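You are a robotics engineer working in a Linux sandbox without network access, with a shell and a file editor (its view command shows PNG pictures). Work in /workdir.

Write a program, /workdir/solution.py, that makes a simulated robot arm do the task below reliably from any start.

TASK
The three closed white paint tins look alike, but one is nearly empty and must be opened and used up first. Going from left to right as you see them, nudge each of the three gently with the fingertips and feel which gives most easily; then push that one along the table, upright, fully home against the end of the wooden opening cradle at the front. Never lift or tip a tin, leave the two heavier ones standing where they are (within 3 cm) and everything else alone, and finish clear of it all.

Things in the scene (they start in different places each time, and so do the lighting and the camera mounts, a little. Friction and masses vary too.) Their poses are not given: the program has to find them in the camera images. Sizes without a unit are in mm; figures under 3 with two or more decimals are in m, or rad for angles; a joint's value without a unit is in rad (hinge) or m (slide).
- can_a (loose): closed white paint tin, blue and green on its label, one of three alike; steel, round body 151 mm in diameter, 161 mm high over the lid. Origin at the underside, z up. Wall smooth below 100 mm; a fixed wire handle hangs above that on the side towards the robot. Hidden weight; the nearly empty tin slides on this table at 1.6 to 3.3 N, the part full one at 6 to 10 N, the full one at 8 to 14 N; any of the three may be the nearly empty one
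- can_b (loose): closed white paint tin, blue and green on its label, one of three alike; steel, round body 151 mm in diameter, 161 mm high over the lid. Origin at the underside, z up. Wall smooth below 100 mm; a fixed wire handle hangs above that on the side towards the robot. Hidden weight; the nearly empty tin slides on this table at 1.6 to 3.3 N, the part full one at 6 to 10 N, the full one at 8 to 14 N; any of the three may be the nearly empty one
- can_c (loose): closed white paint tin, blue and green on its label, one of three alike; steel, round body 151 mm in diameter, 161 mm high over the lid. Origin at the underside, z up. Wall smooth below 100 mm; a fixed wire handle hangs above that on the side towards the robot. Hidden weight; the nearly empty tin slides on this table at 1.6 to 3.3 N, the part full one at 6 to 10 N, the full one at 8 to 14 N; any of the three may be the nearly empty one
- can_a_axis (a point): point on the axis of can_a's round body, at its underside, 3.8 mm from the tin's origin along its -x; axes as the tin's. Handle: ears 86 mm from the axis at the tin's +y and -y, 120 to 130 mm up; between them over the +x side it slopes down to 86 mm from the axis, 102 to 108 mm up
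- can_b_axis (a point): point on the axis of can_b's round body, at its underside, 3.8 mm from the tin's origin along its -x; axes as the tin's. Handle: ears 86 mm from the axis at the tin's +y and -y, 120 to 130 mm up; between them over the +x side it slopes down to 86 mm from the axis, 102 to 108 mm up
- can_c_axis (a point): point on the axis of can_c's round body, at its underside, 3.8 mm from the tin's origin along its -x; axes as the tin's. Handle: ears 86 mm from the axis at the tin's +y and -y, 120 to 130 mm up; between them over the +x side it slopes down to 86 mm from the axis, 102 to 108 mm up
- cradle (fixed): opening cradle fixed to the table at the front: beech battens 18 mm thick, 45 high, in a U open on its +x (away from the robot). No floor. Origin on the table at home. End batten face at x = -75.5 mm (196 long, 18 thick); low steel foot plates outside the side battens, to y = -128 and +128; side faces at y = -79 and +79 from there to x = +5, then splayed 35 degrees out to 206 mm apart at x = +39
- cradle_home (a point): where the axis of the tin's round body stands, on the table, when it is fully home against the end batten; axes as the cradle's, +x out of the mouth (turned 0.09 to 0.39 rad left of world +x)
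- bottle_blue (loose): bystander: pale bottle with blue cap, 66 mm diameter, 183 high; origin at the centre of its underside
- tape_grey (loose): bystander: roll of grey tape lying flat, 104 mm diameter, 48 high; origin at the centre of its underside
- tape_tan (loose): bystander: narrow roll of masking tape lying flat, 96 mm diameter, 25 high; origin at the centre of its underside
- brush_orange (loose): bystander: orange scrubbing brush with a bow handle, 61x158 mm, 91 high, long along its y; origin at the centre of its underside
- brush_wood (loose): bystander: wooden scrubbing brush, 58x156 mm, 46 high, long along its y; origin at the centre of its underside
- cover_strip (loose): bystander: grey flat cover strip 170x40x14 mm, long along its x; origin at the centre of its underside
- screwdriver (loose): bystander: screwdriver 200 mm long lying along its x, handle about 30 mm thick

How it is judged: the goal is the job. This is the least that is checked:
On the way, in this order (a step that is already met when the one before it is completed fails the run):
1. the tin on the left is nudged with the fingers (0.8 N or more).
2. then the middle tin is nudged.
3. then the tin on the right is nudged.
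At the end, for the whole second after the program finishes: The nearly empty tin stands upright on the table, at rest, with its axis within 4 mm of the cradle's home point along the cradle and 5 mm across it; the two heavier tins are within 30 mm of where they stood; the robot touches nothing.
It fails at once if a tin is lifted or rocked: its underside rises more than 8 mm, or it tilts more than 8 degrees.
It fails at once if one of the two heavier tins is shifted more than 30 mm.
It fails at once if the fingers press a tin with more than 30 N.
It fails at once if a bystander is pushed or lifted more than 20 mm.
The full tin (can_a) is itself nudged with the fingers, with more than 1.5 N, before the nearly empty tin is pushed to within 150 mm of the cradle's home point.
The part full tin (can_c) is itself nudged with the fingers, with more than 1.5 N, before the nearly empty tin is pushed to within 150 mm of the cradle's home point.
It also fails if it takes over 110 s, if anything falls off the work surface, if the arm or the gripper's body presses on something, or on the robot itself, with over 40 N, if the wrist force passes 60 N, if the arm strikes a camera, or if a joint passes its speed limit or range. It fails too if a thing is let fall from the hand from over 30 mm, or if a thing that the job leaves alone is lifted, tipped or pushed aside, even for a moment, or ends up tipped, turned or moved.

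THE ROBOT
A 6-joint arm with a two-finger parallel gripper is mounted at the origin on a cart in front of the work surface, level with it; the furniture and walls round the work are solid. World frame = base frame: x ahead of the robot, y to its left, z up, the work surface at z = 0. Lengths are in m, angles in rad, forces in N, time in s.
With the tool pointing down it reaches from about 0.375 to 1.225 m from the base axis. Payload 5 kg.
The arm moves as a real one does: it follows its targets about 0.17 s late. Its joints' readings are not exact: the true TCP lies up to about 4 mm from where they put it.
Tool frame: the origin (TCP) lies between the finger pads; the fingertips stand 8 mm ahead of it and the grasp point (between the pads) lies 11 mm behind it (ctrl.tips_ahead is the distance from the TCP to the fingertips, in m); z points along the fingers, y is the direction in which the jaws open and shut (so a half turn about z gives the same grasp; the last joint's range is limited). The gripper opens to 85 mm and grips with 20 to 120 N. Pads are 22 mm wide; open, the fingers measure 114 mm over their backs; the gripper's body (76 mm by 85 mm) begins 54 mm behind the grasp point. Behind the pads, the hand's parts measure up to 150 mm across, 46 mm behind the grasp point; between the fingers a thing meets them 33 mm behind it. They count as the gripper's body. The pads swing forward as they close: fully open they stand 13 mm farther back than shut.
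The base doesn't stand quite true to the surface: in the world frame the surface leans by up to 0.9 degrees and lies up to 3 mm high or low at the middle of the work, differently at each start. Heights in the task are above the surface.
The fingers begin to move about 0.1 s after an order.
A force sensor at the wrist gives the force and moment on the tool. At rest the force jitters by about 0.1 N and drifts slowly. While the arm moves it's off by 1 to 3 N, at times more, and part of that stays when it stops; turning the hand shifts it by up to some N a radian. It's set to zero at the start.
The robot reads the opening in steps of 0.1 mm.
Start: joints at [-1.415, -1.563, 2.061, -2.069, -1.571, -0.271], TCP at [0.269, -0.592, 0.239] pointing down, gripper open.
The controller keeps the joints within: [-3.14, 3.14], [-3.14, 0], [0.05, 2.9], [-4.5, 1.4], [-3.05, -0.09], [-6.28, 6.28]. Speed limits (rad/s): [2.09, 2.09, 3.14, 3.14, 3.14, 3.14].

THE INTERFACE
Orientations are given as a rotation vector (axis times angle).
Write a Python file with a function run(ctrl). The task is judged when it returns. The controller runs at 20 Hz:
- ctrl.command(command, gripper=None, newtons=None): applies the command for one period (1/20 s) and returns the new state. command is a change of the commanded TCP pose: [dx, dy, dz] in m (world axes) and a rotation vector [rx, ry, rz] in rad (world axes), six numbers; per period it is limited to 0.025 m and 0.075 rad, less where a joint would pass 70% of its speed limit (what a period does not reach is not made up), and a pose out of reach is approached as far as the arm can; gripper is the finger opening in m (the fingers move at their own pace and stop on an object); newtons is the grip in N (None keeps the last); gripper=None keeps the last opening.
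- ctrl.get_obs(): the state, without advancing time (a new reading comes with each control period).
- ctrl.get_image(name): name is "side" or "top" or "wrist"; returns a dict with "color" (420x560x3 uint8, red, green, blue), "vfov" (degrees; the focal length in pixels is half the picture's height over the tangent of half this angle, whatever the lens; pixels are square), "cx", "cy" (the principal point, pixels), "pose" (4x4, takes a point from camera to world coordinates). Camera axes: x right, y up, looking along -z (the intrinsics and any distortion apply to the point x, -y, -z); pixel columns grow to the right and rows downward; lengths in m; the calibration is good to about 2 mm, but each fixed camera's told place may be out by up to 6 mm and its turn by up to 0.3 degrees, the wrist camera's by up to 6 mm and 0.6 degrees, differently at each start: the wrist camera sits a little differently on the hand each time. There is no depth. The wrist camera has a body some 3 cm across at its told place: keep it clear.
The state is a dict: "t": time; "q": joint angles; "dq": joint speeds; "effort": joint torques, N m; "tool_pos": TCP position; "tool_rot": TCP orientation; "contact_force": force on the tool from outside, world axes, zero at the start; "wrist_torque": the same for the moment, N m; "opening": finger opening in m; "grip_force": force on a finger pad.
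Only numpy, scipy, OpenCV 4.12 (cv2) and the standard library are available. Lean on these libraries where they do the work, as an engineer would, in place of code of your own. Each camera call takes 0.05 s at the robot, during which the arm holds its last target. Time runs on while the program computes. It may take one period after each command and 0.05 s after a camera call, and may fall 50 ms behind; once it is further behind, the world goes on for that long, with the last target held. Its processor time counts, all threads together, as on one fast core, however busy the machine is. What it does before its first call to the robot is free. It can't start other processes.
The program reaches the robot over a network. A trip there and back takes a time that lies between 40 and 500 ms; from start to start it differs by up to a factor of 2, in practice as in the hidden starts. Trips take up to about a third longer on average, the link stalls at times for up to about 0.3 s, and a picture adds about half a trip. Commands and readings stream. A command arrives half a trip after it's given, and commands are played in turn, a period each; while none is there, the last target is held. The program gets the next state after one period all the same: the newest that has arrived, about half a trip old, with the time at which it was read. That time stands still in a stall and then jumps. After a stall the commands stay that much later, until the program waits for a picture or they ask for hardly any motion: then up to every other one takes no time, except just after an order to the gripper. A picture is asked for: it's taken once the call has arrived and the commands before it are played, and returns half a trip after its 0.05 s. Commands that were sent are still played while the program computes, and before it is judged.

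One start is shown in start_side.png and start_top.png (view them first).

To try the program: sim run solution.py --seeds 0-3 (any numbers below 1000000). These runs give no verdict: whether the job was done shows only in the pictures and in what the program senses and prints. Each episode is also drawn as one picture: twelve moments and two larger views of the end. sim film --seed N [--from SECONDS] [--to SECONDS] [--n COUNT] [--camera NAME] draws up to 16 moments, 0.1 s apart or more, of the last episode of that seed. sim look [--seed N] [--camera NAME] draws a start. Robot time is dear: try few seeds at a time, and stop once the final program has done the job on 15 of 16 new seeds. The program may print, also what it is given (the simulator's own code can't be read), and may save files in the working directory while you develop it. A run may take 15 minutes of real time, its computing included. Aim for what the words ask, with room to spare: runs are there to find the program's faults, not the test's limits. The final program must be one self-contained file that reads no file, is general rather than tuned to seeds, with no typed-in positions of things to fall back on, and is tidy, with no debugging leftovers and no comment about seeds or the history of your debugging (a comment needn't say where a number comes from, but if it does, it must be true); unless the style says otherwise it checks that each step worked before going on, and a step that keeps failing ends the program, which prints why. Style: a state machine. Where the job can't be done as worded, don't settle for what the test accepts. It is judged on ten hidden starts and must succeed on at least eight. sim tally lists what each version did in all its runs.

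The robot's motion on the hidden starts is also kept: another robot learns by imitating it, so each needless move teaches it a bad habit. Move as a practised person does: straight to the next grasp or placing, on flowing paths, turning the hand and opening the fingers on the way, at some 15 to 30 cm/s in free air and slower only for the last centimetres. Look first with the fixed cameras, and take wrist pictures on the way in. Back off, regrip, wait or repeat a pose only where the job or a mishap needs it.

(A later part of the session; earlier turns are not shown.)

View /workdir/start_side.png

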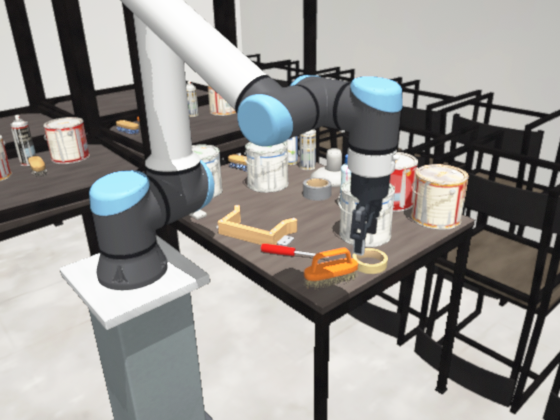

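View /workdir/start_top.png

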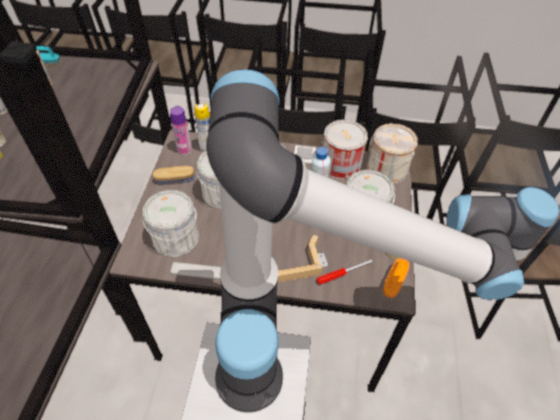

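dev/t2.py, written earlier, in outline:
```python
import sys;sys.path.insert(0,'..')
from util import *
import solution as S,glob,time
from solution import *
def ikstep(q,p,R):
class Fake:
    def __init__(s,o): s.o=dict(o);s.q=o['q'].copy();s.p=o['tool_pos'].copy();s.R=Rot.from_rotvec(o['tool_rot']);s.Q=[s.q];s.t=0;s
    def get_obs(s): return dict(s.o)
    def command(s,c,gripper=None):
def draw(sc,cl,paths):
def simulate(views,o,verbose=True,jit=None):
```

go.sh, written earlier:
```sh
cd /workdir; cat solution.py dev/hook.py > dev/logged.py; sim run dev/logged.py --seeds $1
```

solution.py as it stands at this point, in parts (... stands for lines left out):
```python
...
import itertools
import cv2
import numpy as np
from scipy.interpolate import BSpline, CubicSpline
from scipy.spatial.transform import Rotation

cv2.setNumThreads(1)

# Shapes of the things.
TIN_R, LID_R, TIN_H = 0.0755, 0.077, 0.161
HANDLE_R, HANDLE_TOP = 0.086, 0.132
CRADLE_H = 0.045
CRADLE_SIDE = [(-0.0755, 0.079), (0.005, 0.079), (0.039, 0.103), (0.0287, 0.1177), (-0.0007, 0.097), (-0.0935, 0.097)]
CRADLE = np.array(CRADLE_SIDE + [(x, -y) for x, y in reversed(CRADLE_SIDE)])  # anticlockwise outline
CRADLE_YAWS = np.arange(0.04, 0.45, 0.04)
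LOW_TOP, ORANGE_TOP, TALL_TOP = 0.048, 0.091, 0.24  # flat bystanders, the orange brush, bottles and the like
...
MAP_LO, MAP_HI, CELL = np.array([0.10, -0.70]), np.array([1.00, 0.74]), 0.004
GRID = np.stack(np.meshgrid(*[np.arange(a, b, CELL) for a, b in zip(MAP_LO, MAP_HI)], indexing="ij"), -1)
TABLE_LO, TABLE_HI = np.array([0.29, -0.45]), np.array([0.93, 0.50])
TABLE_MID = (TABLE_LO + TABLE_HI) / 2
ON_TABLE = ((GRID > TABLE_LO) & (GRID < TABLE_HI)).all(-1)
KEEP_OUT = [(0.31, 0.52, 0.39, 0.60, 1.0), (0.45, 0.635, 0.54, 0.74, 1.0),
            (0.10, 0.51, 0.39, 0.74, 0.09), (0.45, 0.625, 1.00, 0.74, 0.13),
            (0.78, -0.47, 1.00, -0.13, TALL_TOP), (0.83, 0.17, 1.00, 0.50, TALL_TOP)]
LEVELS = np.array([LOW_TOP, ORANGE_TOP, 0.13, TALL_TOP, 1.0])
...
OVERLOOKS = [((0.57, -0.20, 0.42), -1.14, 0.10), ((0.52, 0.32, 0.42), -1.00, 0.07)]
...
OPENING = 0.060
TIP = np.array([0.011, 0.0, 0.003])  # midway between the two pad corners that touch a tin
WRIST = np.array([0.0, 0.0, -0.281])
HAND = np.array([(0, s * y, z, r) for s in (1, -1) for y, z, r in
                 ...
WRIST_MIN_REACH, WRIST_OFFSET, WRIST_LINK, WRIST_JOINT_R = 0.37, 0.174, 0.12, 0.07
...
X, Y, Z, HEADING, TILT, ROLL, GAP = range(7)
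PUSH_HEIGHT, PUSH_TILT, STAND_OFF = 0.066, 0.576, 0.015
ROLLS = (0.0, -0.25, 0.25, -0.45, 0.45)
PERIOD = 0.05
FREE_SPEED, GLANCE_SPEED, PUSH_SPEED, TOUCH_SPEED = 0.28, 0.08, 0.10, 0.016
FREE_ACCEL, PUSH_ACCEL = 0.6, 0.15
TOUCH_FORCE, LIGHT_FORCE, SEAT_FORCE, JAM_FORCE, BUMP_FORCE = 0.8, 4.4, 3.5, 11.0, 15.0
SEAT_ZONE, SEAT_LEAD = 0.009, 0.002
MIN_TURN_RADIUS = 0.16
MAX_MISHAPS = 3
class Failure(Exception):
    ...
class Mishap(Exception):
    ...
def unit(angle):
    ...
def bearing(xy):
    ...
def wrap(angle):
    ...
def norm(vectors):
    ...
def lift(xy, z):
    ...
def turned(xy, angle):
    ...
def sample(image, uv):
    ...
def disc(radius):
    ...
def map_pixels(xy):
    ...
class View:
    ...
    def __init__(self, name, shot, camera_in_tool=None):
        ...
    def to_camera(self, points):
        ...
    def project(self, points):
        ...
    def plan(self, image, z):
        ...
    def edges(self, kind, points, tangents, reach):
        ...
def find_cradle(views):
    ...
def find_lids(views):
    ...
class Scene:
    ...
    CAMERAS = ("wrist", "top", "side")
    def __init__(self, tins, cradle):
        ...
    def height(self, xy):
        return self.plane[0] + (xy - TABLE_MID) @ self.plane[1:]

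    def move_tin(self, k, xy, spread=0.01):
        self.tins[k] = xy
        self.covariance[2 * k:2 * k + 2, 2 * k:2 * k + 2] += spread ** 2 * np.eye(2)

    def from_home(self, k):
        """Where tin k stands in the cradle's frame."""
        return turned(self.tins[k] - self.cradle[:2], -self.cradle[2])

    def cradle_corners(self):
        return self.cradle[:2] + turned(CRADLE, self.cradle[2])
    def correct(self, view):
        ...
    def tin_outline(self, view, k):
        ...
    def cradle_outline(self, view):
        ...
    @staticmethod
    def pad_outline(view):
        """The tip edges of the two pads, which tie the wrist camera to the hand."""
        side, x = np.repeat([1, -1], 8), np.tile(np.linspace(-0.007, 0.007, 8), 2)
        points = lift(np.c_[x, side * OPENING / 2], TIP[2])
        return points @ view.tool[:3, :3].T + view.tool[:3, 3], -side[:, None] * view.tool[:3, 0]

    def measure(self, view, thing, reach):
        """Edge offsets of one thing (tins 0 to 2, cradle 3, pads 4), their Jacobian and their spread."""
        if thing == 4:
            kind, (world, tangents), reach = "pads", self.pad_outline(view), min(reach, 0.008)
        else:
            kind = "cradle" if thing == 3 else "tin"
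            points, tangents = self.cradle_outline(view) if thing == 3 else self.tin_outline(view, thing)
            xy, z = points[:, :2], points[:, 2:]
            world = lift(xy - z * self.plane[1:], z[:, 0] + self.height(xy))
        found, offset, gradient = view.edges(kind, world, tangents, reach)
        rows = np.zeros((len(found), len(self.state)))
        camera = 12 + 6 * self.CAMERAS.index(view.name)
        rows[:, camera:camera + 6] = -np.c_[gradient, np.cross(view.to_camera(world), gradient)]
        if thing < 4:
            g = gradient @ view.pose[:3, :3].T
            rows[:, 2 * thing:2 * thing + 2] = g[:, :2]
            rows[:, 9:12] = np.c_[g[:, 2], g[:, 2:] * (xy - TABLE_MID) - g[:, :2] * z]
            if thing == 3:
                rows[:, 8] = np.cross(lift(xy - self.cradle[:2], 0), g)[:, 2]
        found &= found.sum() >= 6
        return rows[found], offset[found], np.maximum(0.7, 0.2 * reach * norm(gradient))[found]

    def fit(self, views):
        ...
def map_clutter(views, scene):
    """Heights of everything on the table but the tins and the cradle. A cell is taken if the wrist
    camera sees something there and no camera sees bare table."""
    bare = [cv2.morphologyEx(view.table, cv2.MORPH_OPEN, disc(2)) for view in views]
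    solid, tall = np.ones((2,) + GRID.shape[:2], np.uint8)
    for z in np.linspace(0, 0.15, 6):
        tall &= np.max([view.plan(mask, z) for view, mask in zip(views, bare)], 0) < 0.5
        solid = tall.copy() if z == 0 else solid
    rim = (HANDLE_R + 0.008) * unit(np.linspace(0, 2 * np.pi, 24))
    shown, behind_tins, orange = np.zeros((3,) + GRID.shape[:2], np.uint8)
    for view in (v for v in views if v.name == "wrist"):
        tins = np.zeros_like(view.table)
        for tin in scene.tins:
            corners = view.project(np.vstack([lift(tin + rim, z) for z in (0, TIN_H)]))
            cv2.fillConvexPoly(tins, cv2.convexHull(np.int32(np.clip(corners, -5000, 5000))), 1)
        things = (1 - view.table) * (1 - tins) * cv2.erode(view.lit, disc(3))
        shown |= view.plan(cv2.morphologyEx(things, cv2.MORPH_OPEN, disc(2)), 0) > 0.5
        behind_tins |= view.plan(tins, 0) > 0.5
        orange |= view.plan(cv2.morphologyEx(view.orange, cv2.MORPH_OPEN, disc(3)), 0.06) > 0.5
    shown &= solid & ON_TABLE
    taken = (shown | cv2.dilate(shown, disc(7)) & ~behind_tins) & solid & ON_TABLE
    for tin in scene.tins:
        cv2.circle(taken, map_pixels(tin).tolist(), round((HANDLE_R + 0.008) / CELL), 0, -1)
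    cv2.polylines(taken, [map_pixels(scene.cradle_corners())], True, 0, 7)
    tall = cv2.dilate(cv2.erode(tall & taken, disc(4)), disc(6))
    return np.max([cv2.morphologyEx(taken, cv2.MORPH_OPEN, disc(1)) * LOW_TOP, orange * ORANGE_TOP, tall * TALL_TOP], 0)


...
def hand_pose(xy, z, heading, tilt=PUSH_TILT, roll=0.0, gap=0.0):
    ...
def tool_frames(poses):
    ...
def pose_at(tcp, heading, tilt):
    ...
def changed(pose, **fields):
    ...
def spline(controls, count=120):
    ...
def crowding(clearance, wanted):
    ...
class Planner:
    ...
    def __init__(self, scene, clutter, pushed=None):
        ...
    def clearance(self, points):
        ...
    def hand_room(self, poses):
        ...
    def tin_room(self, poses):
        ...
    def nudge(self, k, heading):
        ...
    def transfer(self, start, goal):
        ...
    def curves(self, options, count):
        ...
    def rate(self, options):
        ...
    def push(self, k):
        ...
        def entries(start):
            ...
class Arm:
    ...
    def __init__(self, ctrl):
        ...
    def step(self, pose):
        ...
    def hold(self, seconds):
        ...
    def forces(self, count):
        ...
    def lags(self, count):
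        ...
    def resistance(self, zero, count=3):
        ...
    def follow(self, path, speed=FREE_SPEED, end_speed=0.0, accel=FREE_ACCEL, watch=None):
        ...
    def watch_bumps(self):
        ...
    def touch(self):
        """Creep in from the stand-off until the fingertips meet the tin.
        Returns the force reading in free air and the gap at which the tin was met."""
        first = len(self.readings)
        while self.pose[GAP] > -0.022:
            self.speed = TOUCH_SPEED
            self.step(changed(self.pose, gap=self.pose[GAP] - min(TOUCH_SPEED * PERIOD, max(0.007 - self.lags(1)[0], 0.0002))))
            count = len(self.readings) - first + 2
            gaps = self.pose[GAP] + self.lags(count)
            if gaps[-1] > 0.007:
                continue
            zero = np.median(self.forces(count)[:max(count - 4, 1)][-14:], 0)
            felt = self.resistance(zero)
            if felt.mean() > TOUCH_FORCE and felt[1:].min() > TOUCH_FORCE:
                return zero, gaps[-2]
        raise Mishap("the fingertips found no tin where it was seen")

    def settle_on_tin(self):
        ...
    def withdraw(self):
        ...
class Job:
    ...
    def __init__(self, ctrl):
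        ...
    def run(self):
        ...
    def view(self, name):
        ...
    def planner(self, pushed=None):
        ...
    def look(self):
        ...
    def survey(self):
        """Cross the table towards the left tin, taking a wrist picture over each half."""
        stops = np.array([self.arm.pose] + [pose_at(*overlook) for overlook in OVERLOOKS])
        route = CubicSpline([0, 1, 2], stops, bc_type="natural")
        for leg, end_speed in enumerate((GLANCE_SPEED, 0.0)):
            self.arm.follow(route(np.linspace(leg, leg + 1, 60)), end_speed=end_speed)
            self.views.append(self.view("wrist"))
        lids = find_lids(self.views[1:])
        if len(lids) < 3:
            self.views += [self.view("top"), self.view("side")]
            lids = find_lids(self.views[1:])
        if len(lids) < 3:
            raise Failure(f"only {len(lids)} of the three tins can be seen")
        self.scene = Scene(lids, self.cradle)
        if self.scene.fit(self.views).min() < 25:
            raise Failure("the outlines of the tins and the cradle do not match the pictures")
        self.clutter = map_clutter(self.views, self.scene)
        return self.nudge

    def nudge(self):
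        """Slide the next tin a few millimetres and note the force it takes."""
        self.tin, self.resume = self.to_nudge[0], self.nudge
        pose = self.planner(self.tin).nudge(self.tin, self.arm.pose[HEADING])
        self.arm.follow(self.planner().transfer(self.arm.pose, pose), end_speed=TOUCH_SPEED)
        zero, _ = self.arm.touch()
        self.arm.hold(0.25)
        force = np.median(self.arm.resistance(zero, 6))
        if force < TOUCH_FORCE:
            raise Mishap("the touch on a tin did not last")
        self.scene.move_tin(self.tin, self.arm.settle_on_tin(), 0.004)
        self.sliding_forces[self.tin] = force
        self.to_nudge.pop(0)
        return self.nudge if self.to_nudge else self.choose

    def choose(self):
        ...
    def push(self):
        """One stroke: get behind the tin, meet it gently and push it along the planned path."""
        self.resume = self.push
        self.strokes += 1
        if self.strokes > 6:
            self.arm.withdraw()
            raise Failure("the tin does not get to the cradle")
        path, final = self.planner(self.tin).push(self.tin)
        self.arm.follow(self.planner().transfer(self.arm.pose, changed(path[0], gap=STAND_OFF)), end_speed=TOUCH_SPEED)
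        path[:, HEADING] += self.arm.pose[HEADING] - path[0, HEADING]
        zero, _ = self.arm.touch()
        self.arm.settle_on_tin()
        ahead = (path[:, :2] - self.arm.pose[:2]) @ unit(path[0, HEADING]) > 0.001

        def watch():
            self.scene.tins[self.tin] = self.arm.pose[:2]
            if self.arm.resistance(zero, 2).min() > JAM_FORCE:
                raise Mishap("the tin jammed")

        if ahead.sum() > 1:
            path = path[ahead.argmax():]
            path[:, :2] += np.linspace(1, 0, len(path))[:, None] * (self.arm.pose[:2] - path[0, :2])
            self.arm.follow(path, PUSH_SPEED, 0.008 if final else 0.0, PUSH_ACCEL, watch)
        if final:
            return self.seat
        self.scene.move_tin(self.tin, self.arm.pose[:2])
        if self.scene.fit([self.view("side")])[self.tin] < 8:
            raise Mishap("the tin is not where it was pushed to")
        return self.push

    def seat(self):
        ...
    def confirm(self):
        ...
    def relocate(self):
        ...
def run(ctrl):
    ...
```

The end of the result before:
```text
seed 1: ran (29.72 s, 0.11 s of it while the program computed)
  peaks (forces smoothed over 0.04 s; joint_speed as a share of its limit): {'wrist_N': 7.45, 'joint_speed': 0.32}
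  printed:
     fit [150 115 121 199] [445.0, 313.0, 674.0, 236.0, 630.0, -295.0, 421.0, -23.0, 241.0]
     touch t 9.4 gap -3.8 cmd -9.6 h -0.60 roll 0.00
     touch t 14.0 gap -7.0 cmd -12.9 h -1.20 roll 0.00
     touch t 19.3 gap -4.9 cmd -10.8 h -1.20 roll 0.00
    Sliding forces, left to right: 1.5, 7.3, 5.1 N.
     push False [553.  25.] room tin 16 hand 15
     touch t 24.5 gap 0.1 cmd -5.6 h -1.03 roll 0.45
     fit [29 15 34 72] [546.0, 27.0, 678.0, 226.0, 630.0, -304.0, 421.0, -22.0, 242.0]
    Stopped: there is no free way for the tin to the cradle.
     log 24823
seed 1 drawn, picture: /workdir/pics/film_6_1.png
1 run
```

```bash
cd /workdir/dev; cat > pl.py <<'E'
from t2 import *
L=pickle.load(open('log_%s.pkl'%sys.argv[1],'rb'));St=L['steps']
t=np.array([s[0]['t'] for s in St]);P=np.array([s[1] for s in St]);h=P[:,3]
def loc(v): v=np.array(v);return np.c_[(v[:,:2]*unit(h)).sum(1),(v[:,:2]*unit(h+np.pi/2)).sum(1),v[:,2]]
F=loc([s[0]['contact_force'] for s in St]);M=loc([s[0]['wrist_torque'] for s in St]);p=np.array([s[0]['tool_pos'] for s in St])
m=(t>=float(sys.argv[2]))&(t<=float(sys.argv[3])) if len(sys.argv)>2 else t>=0
v=np.r_[0,norm(np.diff(p,axis=0))/np.maximum(np.diff(t),.02)]
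cv2.imwrite('m.png',np.vstack([plot(t[m],F[m],'F along/left/up',1800,450),plot(t[m],M[m],'M',1800,300),plot(t[m],np.c_[v,p[:,2]][m],'speed,z',1800,220)]))
cv2.imwrite('m2.png',draw(L['tins'],L['clutter'],[('cradle',L['corners'])]+L['paths']))
E
python3 pl.py 24823 7 40
```

View /workdir/dev/m.png

View /workdir/dev/m2.png

View /workdir/pics/film_6_1.png

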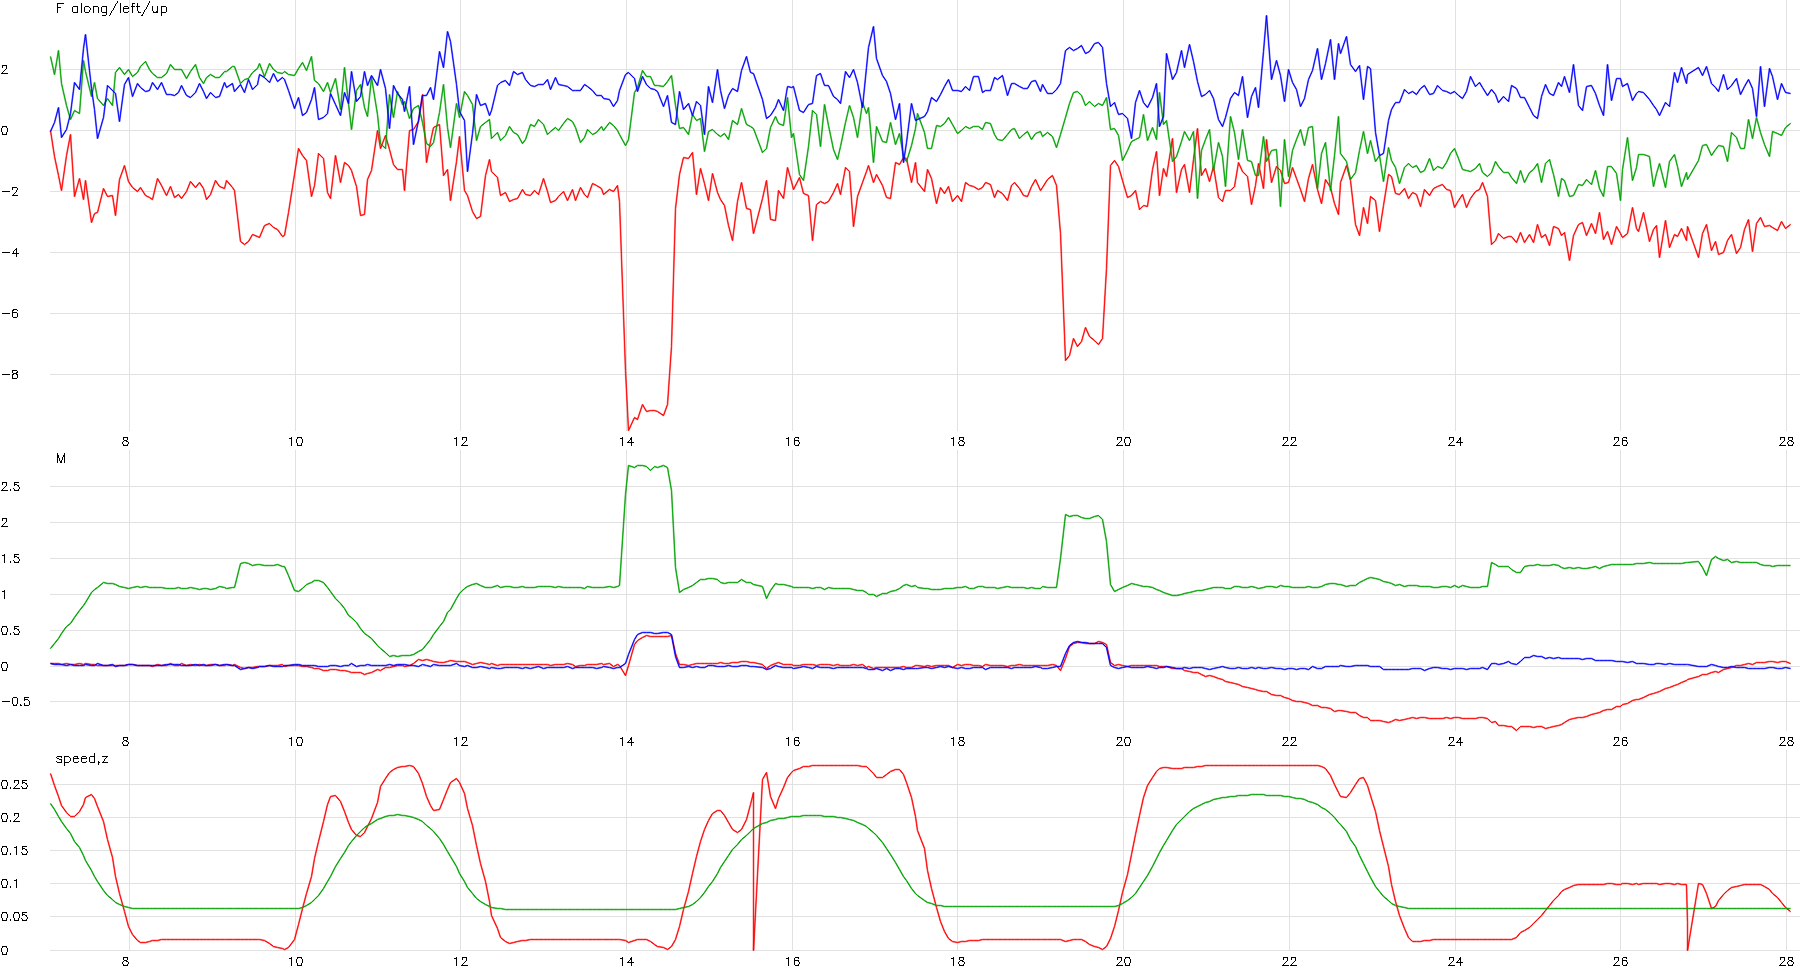

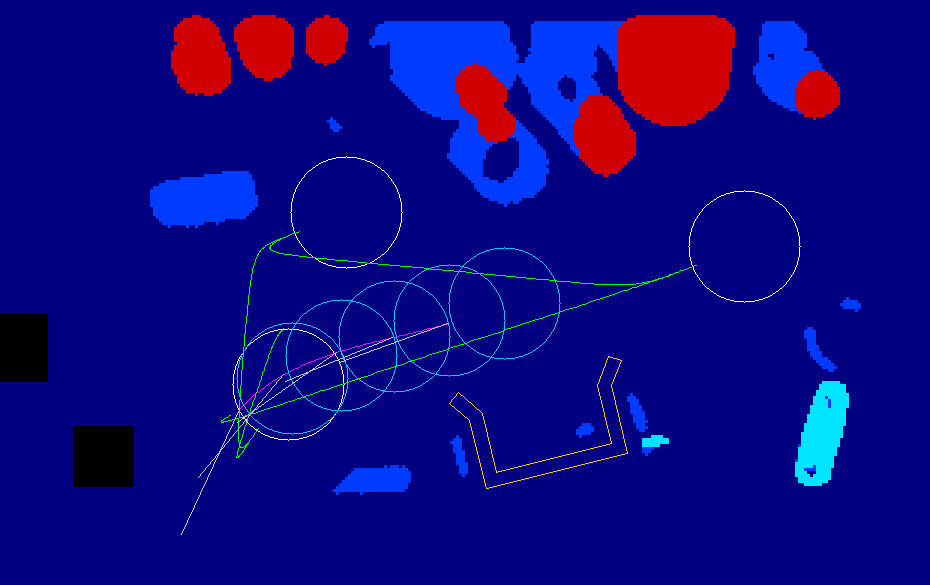

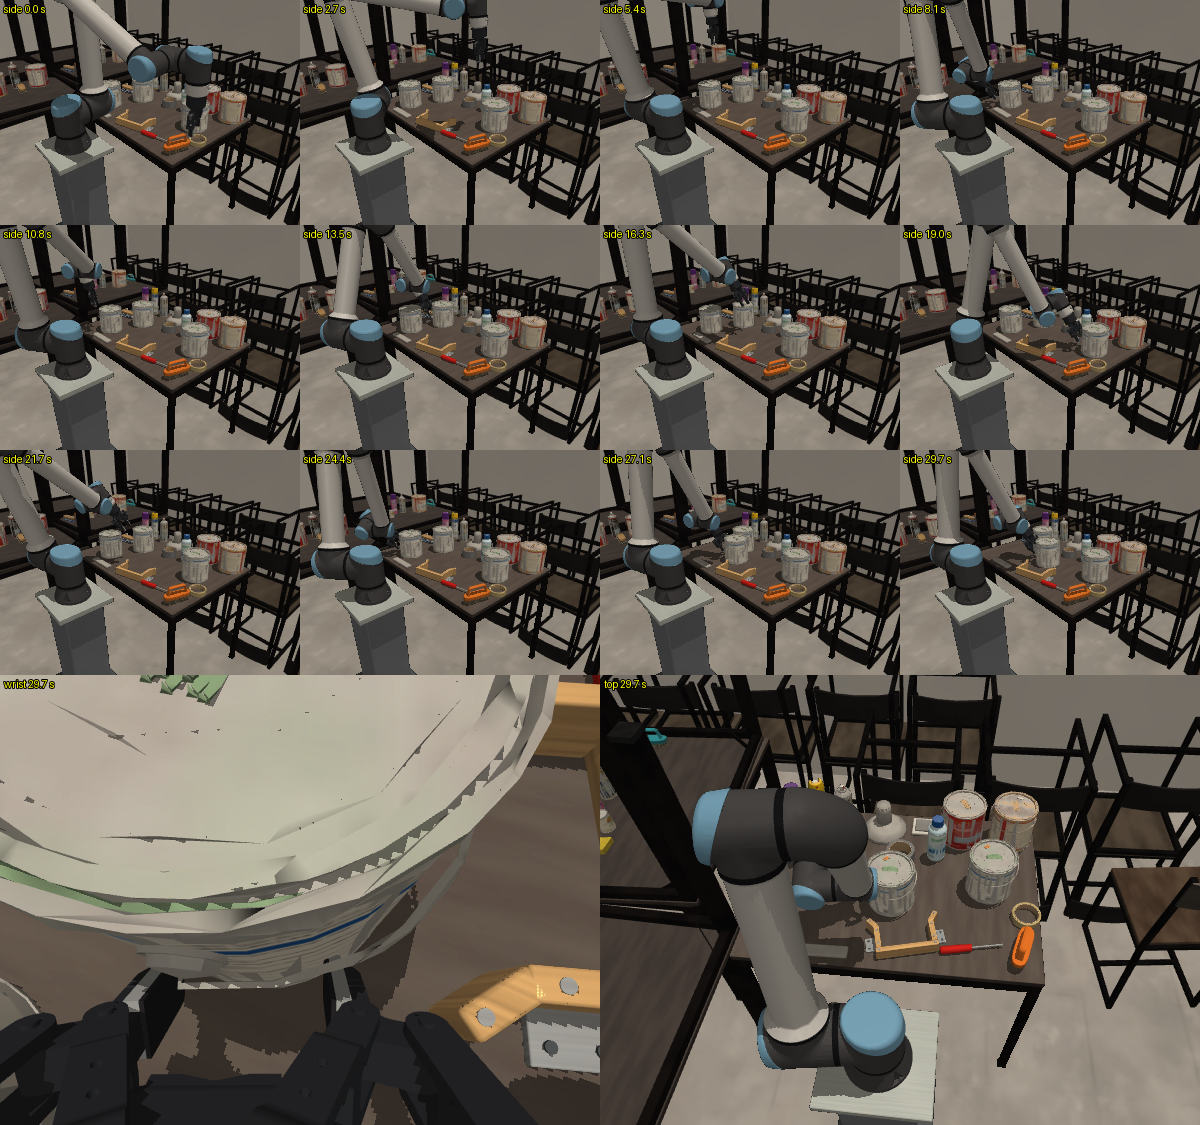

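```bash
cd /workdir; python3 - <<'E'
s=open('solution.py').read()
s=s.replace('''    cv2.polylines(taken, [map_pixels(scene.cradle_corners())], True, 0, 7)
''','''    cradle = cv2.fillConvexPoly(np.zeros_like(taken), cv2.convexHull(map_pixels(scene.cradle_corners())), 1)
    taken &= ~cv2.dilate(cradle, disc(4))
    orange &= cv2.dilate(taken, disc(6))
''')
s=s.replace('''        lids = find_lids(self.views[1:])
        if len(lids) < 3:
            self.views += [self.view("top"), self.view("side")]
            lids = find_lids(self.views[1:])
''','''        self.views.append(self.view("top"))
        lids = find_lids(self.views[1:])
''')
s=s.replace('''    def from_home(self''','''    def feel_tin(self, k, direction, beyond):
        """Kalman update: the fingertips met tin k this much farther along a direction than expected."""
        row = np.zeros_like(self.state)
        row[2 * k:2 * k + 2] = direction
        gain = self.covariance @ row / (row @ self.covariance @ row + 0.002 ** 2)
        self.state += gain * beyond
        self.covariance -= np.outer(gain, row @ self.covariance)

    def from_home(self''')
s=s.replace('''        zero, _ = self.arm.touch()
        self.arm.hold(0.25)''','''        zero, gap = self.arm.touch()
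        self.arm.hold(0.25)''')
s=s.replace('''        self.scene.move_tin(self.tin, self.arm.settle_on_tin(), 0.004)
''','''        self.scene.feel_tin(self.tin, unit(pose[HEADING]), -gap)
        self.scene.move_tin(self.tin, self.arm.settle_on_tin(), 0.004)
''')
s=s.replace("return zero, gaps[-2]","return zero, gaps[-3:-1].mean()")
open('solution.py','w').write(s)
E
cd dev; cat > t4.py <<'E'
from t2 import *
L=pickle.load(open('log_%s.pkl'%sys.argv[1],'rb'))
n=4 if len(L['shots'])<6 else 5
V=[View(n,im,CT) for n,im in L['shots'][:n]]
sc=Scene(find_lids(V[1:]),find_cradle(V[:2]));sc.fit(V);print(sc.state*1e3, np.sqrt(np.diag(sc.covariance))*1e3)
I=[]
for v,(n,im) in list(zip(V,L['shots']))[2:4]:
    c=cv2.resize(im['color'][...,::-1],None,fx=3,fy=3,interpolation=cv2.INTER_CUBIC)
    for k in range(5):
        if k<4:
            p,_=sc.cradle_outline(v) if k==3 else sc.tin_outline(v,k);w=lift(p[:,:2]-p[:,2:]*sc.plane[1:],p[:,2]+sc.height(p[:,:2]))
        else:
            w=np.array([(x,y,z) for x in (-.011,.011) for y in (-.037,-.03,.03,.037) for z in (.003,-.0345)])@v.tool[:3,:3].T+v.tool[:3,3]
        for q in (v.project(w)+.5)*3: cv2.circle(c,tuple(np.clip(q,-9999,9999).astype(int).tolist()),2,(0,0,255),-1)
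    I.append(c[:1100,200:1500])
cv2.imwrite('m.png',np.hstack(I))
E
python3 t4.py 24823
```

View /workdir/dev/m.png

```text
[ 445.0338  313.0066  674.1398  235.8526  629.725  -294.7359  420.8325
  -22.621   241.3449    0.7818   -6.8677   -7.0677    3.2733    1.3209
   -2.7466   -1.1365   -3.0565   -3.7599    0.3967    2.7001   -0.3562
    3.0845   -0.4834   -0.7319   -2.6578    2.5621    0.1651    3.4973
    3.356     0.8966] [2.1518 2.4956 2.1997 2.5448 1.9997 2.5619 2.1314 2.7304 8.2299 1.4971
 4.4484 3.2631 0.8232 2.4657 1.5581 3.695  3.9956 2.5202 2.5839 2.4705
 2.6571 1.6672 1.8105 2.2101 2.5952 2.4654 2.8952 1.5499 1.7545 2.3324]
```

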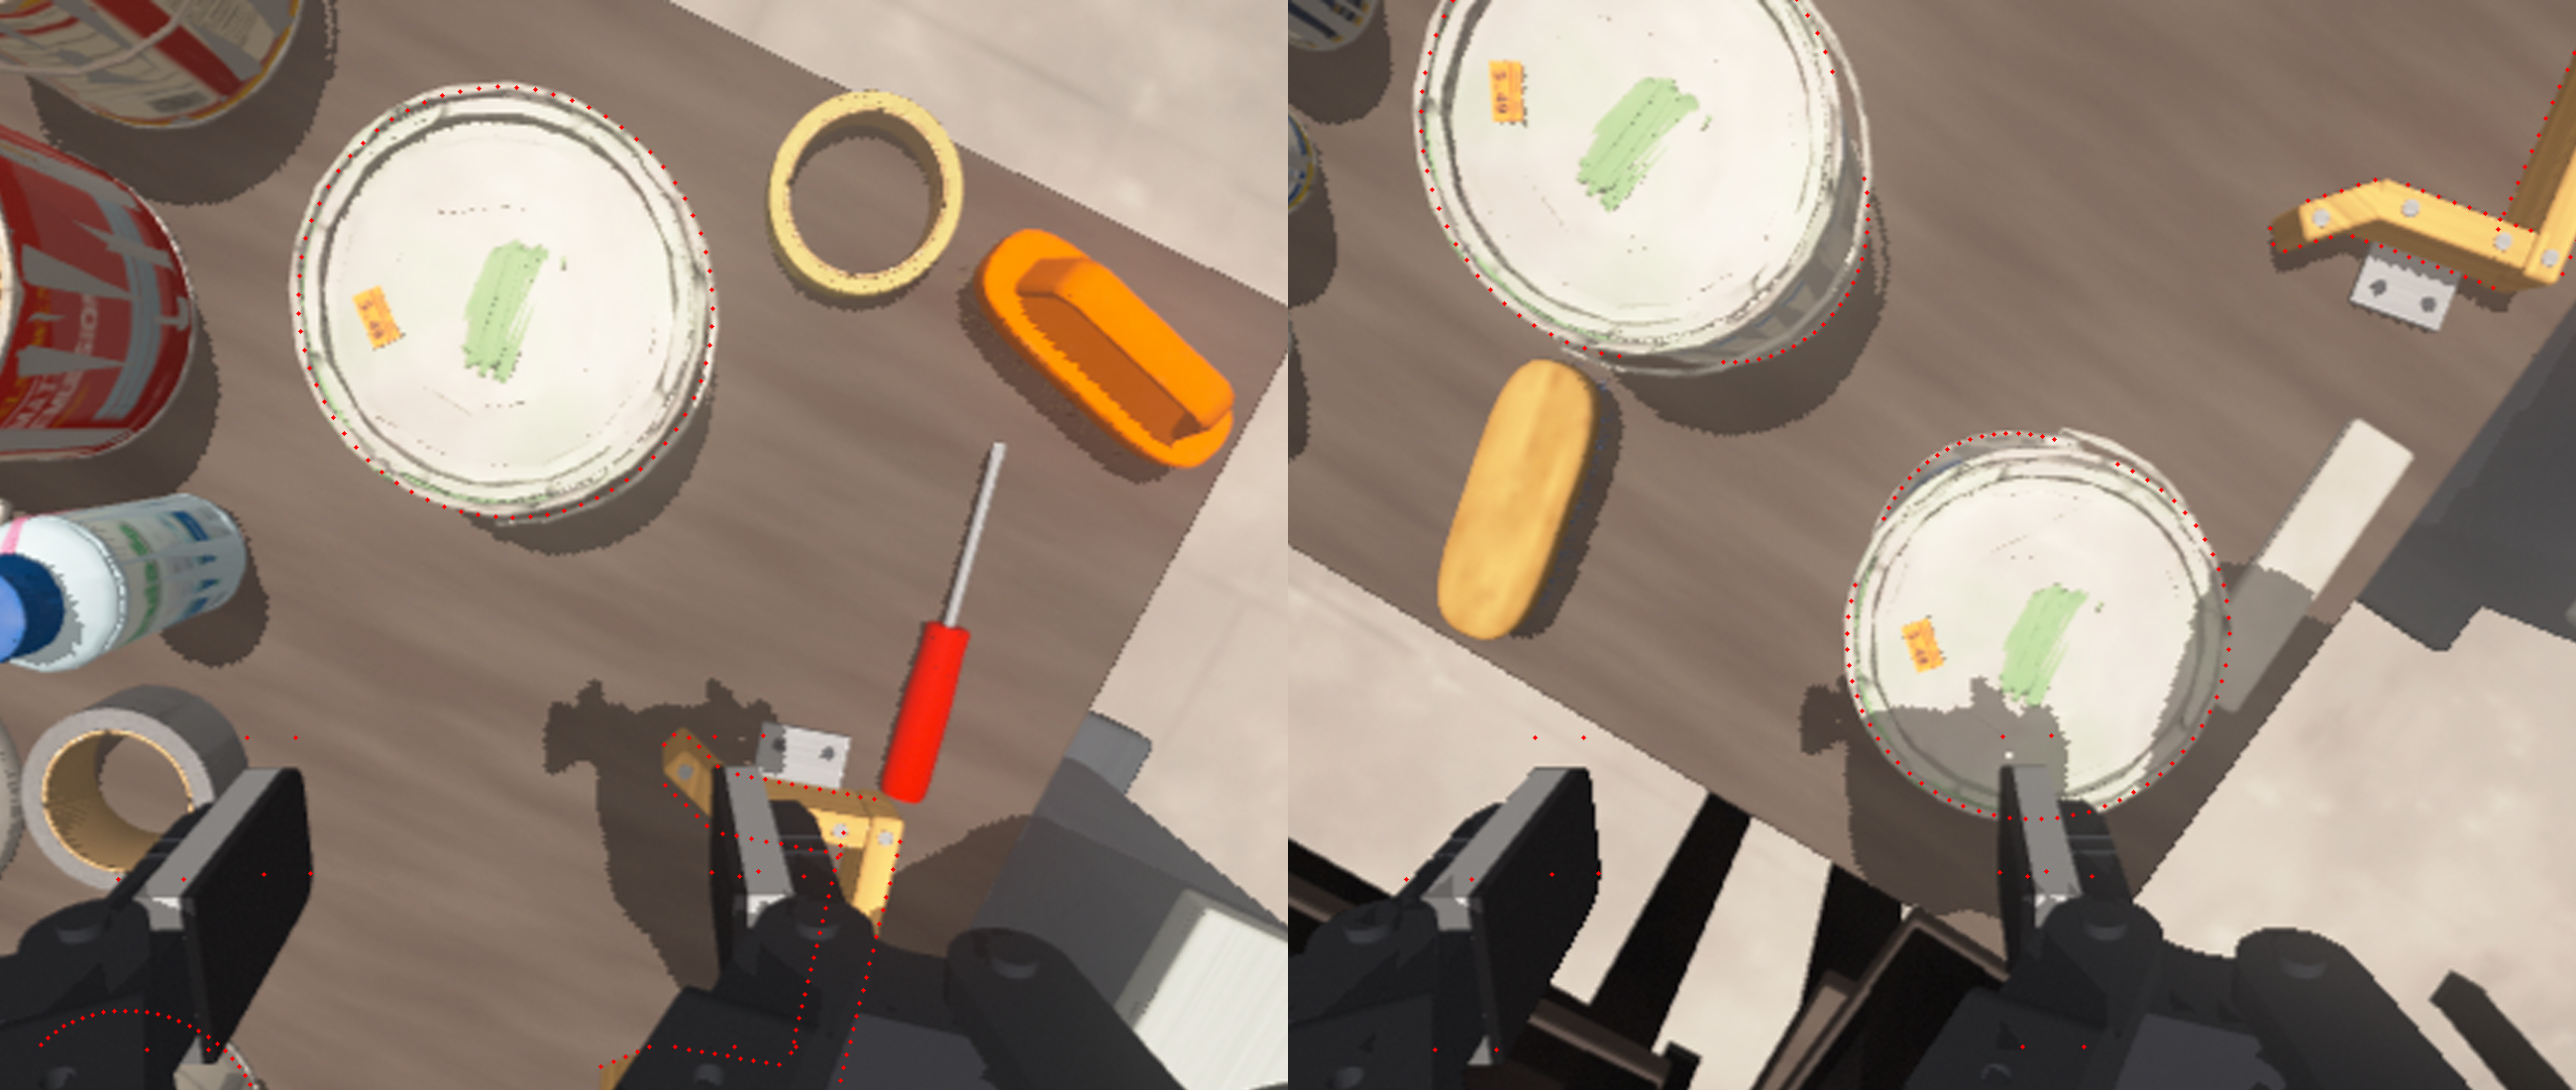

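```bash
cd /workdir; python3 - <<'E'
s=open('solution.py').read()
a=s.index('        """The tip edges of the two pads');b=s.index('    def measure(')
s=s[:a]+'''        """The end edge and the lower edge of each pad, which tie the wrist camera to the hand."""
        ends = [(x, TIP[2], 1, 0) for x in np.linspace(-0.006, 0.006, 7)]
        lower = [(-TIP[0], TIP[2] - back, 0, 1) for back in np.linspace(0.003, 0.015, 9)]
        rows = np.array([(x, side * OPENING / 2, z, -side * dx, 0, -side * dz)
                         for side in (1, -1) for x, z, dx, dz in ends + lower])
        return rows[:, :3] @ view.tool[:3, :3].T + view.tool[:3, 3], rows[:, 3:] @ view.tool[:3, :3].T

'''+s[b:]
open('solution.py','w').write(s)
E
cd dev; cat > t5.py <<'E'
from t2 import *
def sets():
    L=pickle.load(open('log_24823.pkl','rb'));yield [View(n,im,CT) for n,im in L['shots'][:4]]
    for fn in ['p2.pkl']+sorted(glob.glob('p1_*.pkl')):
        D=pickle.load(open(fn,'rb'));yield [View('side',D['side']),View('top',D['top'])]+[View('wrist',v['wrist'],CT) for v in D['ims']]
for R in (0.077,0.078,0.079):
  S.LID_R=R
  for V in sets():
    sc=Scene(find_lids(V[1:]),find_cradle(V[:2]));sc.fit(V)
    r=[np.concatenate([sc.measure(v,k,.004)[1] for v in V[2:] for k in ks]) for ks in ((0,1,2),(3,),(4,))]
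    print(R,(sc.state[:18]*1e3).round(1).tolist(),[(len(x),np.median(x).round(2).item(),np.median(abs(x)).round(2).item()) for x in r])
print((np.sqrt(np.diag(sc.covariance))*1e3).round(1))
E
python3 t5.py
```

```text
0.077 [446.1, 310.8, 675.4, 233.6, 629.8, -296.9, 421.7, -24.7, 241.2, 0.8, -7.0, -7.3, 3.3, 4.0, -1.8, -1.7, -3.0, -4.7] [(180, 1.44, 1.52), (75, -0.36, 0.57), (64, 0.72, 0.72)]
0.077 [445.4, 310.6, 675.2, 232.5, 634.0, -296.9, 421.6, -24.7, 241.7, 0.8, -7.5, -5.9, 3.4, 4.0, -1.8, -2.5, -2.6, -5.2] [(177, 0.8, 0.94), (88, -0.44, 0.71), (64, 0.76, 0.76)]
0.077 [447.8, 309.2, 678.1, 229.7, 631.6, -298.8, 422.5, -27.8, 245.5, -1.4, -8.6, -9.4, 3.7, 3.5, -0.4, 2.0, -1.3, -3.9] [(186, 0.57, 0.74), (208, -0.54, 0.62), (91, 0.32, 0.32)]
0.077 [440.6, 311.6, 682.7, 227.2, 610.4, -300.7, 414.8, -35.3, 373.7, -1.0, 1.0, -0.1, -0.7, 4.7, 1.9, -1.2, 2.3, -1.3] [(188, 0.81, 1.0), (208, -0.51, 0.58), (96, 0.2, 0.42)]
0.077 [435.2, 309.0, 670.5, 218.2, 632.6, -315.8, 415.3, -14.9, 172.6, -3.0, 6.5, -2.9, -0.6, 1.1, -1.3, 4.3, -2.8, -4.4] [(179, 0.63, 1.15), (221, -0.43, 0.48), (96, -0.3, 0.3)]
0.078 [446.3, 311.3, 675.3, 232.8, 631.2, -296.7, 421.8, -24.8, 241.3, 0.6, -6.5, -8.3, 3.4, 4.0, -1.6, -1.7, -2.8, -4.6] [(182, 0.88, 1.03), (75, -0.4, 0.64), (64, 0.68, 0.68)]
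0.078 [446.0, 310.9, 675.6, 231.9, 633.4, -296.3, 421.7, -24.8, 241.5, 0.0, -8.7, -5.6, 3.6, 3.8, -1.3, -2.6, -1.9, -5.1] [(186, 0.75, 0.92), (89, -0.44, 0.73), (63, 0.7, 0.7)]
0.078 [447.0, 309.7, 678.2, 230.2, 631.7, -299.1, 422.4, -27.5, 244.9, -1.8, -9.2, -9.9, 3.7, 3.6, -0.5, 1.2, -1.1, -4.1] [(185, 0.45, 0.65), (207, -0.56, 0.64), (91, 0.32, 0.32)]
0.078 [440.1, 311.9, 683.0, 226.9, 612.8, -300.6, 415.0, -35.1, 374.0, -1.1, 1.0, -0.3, -0.7, 4.9, 1.7, -1.6, 2.6, -0.7] [(194, 0.83, 1.03), (208, -0.56, 0.64), (96, 0.36, 0.36)]
0.078 [434.6, 309.0, 670.4, 218.1, 632.9, -316.4, 415.5, -15.0, 173.4, -3.0, 6.9, -3.0, -0.6, 1.2, -1.5, 4.4, -2.8, -3.8] [(183, 0.55, 0.91), (221, -0.42, 0.48), (96, -0.26, 0.26)]
0.079 [445.9, 311.6, 675.5, 232.4, 631.1, -296.2, 421.3, -24.9, 240.7, -0.6, -6.8, -9.4, 3.6, 3.9, -0.8, -2.8, -1.8, -4.9] [(185, 0.63, 0.9), (77, -0.38, 0.72), (64, 0.38, 0.38)]
0.079 [446.0, 311.1, 675.8, 231.5, 632.3, -296.1, 421.5, -25.0, 240.2, -0.6, -8.3, -6.4, 3.6, 3.7, -0.9, -2.7, -1.7, -5.1] [(194, 0.58, 0.91), (90, -0.64, 0.72), (63, 0.4, 0.4)]
0.079 [446.5, 310.4, 678.2, 230.7, 631.7, -299.5, 422.3, -27.2, 245.1, -2.1, -8.7, -10.9, 3.7, 3.7, -0.4, 0.5, -0.9, -4.3] [(186, 0.32, 0.51), (207, -0.56, 0.66), (91, 0.31, 0.31)]
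0.079 [439.6, 311.7, 683.5, 226.7, 612.8, -300.9, 415.2, -35.2, 374.9, -1.5, -0.4, 0.3, -0.7, 4.8, 1.8, -1.1, 3.1, -0.4] [(193, 0.49, 0.89), (209, -0.56, 0.64), (96, 0.37, 0.37)]
0.079 [434.0, 309.5, 670.3, 218.8, 632.8, -316.9, 415.4, -14.6, 173.5, -3.4, 6.7, -3.6, -0.6, 1.3, -1.7, 3.7, -2.6, -4.1] [(188, 0.39, 0.86), (221, -0.43, 0.5), (96, -0.23, 0.23)]
[1.4 1.4 1.5 1.3 1.6 1.5 1.6 1.5 5.1 1.2 4.1 3.  0.6 1.  1.2 2.8 3.7 2.3
 2.5 2.4 2.6 1.6 1.6 2.2 2.5 2.4 2.8 1.5 1.6 2.3]
```

```bash
cd /workdir; sed -i 's/= 0.0755, 0.077, 0.161/= 0.0755, 0.078, 0.161/' solution.py; bash dev/go.sh 1-4
```

```text
seed 1: ran (39.44 s, 0.14 s of it while the program computed)
  peaks (forces smoothed over 0.04 s; joint_speed as a share of its limit): {'wrist_N': 10.16, 'joint_speed': 0.36}
  printed:
     fit [173 129 168 288] [446.0, 312.0, 676.0, 232.0, 629.0, -296.0, 422.0, -25.0, 242.0]
     touch t 9.6 gap -1.8 cmd -8.0 h -0.60 roll 0.00
     touch t 13.8 gap -1.7 cmd -8.0 h -1.30 roll 0.25
     touch t 19.0 gap -2.1 cmd -8.4 h -1.30 roll 0.00
    Sliding forces, left to right: 1.5, 7.1, 5.0 N.
     push False [558.   7.] room tin 16 hand 17
     touch t 24.2 gap 1.5 cmd -4.8 h -1.03 roll 0.45
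     fit [27 17 33 69] [553.0, 7.0, 677.0, 225.0, 630.0, -306.0, 423.0, -26.0, 242.0]
     push True [431. -24.] room tin 15 hand 17
     touch t 31.8 gap 2.4 cmd -4.1 h -2.74 roll 0.00
     seat [-4.5  0. ]
     fit [43  8 13 11] [424.0, -27.0, 677.0, 225.0, 632.0, -305.0, 423.0, -27.0, 243.0]
    The left tin is home (seen 1.1 mm along and -0.2 mm across from the home point).
     log 24823
seed 2: ran (34.39 s, 0.11 s of it while the program computed)
  peaks (forces smoothed over 0.04 s; joint_speed as a share of its limit): {'wrist_N': 10.74, 'joint_speed': 0.33}
  printed:
     fit [170 121 185 281] [439.0, 311.0, 681.0, 228.0, 613.0, -298.0, 415.0, -35.0, 372.0]
     touch t 9.4 gap -0.2 cmd -6.4 h -0.60 roll 0.00
     touch t 13.8 gap -3.8 cmd -10.0 h -1.00 roll -0.25
     touch t 19.0 gap -2.5 cmd -8.6 h -1.00 roll 0.00
    Sliding forces, left to right: 7.1, 1.4, 4.8 N.
     push True [425. -34.] room tin 16 hand 17
     touch t 24.0 gap -0.2 cmd -6.4 h -1.89 roll 0.00
     seat [-4.9  0. ]
     fit [30 30 25 11] [445.0, 304.0, 418.0, -35.0, 616.0, -300.0, 417.0, -36.0, 373.0]
    The middle tin is home (seen 1.6 mm along and 0.8 mm across from the home point).
     log 84767
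seed 3: ran (41.02 s, 0.12 s of it while the program computed)
  peaks (forces smoothed over 0.04 s; joint_speed as a share of its limit): {'wrist_N': 10.42, 'joint_speed': 0.49}
  printed:
     fit [157 133 178 287] [435.0, 311.0, 668.0, 221.0, 630.0, -314.0, 415.0, -12.0, 174.0]
     touch t 9.9 gap 1.0 cmd -6.3 h -0.60 roll 0.00
     touch t 14.6 gap -2.3 cmd -9.6 h -1.30 roll 0.00
     touch t 20.0 gap -2.8 cmd -9.7 h -1.30 roll 0.00
    Sliding forces, left to right: 6.1, 8.7, 2.3 N.
     push False [533.   7.] room tin 34 hand 36
     touch t 25.3 gap -2.4 cmd -9.5 h 1.66 roll 0.00
     fit [41 22 27 69] [440.0, 306.0, 670.0, 212.0, 534.0, 2.0, 415.0, -13.0, 174.0]
     push True [423. -12.] room tin 18 hand 40
     touch t 32.9 gap 0.6 cmd -6.6 h 3.25 roll 0.00
     seat [-5.7 -0. ]
     fit [30  0 31 13] [440.0, 304.0, 670.0, 211.0, 418.0, -13.0, 415.0, -14.0, 175.0]
    The right tin is home (seen 3.3 mm along and 0.8 mm across from the home point).
     log 96776
seed 4: ran (38.27 s, 0.12 s of it while the program computed)
  peaks (forces smoothed over 0.04 s; joint_speed as a share of its limit): {'wrist_N': 10.75, 'joint_speed': 0.37}
  printed:
     fit [160 113 160 264] [460.0, 319.0, 682.0, 220.0, 634.0, -299.0, 419.0, 5.0, 373.0]
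     touch t 9.9 gap -1.2 cmd -8.0 h -0.50 roll 0.00
     touch t 14.4 gap -3.9 cmd -10.6 h -1.20 roll -0.25
     touch t 19.6 gap -1.2 cmd -8.2 h -1.20 roll 0.00
    Sliding forces, left to right: 8.8, 1.4, 7.5 N.
     push False [555.  40.] room tin 27 hand 28
     touch t 24.6 gap 0.4 cmd -6.6 h -2.03 roll 0.25
     fit [44 34 35 67] [465.0, 314.0, 555.0, 39.0, 636.0, -310.0, 419.0, 3.0, 372.0]
     push True [428.   6.] room tin 18 hand 41
     touch t 30.2 gap 1.1 cmd -5.8 h -2.92 roll 0.00
     seat [-4.5  0. ]
     fit [30 41  5 11] [464.0, 312.0, 421.0, 3.0, 636.0, -308.0, 419.0, 3.0, 373.0]
    The middle tin is home (seen 1.5 mm along and -0.1 mm across from the home point).
     log 68089
seed 1 drawn, picture: /workdir/pics/film_10_1.png
seed 2 drawn, picture: /workdir/pics/film_10_2.png
seed 3 drawn, picture: /workdir/pics/film_10_3.png
seed 4 drawn, picture: /workdir/pics/film_10_4.png
4 run
```

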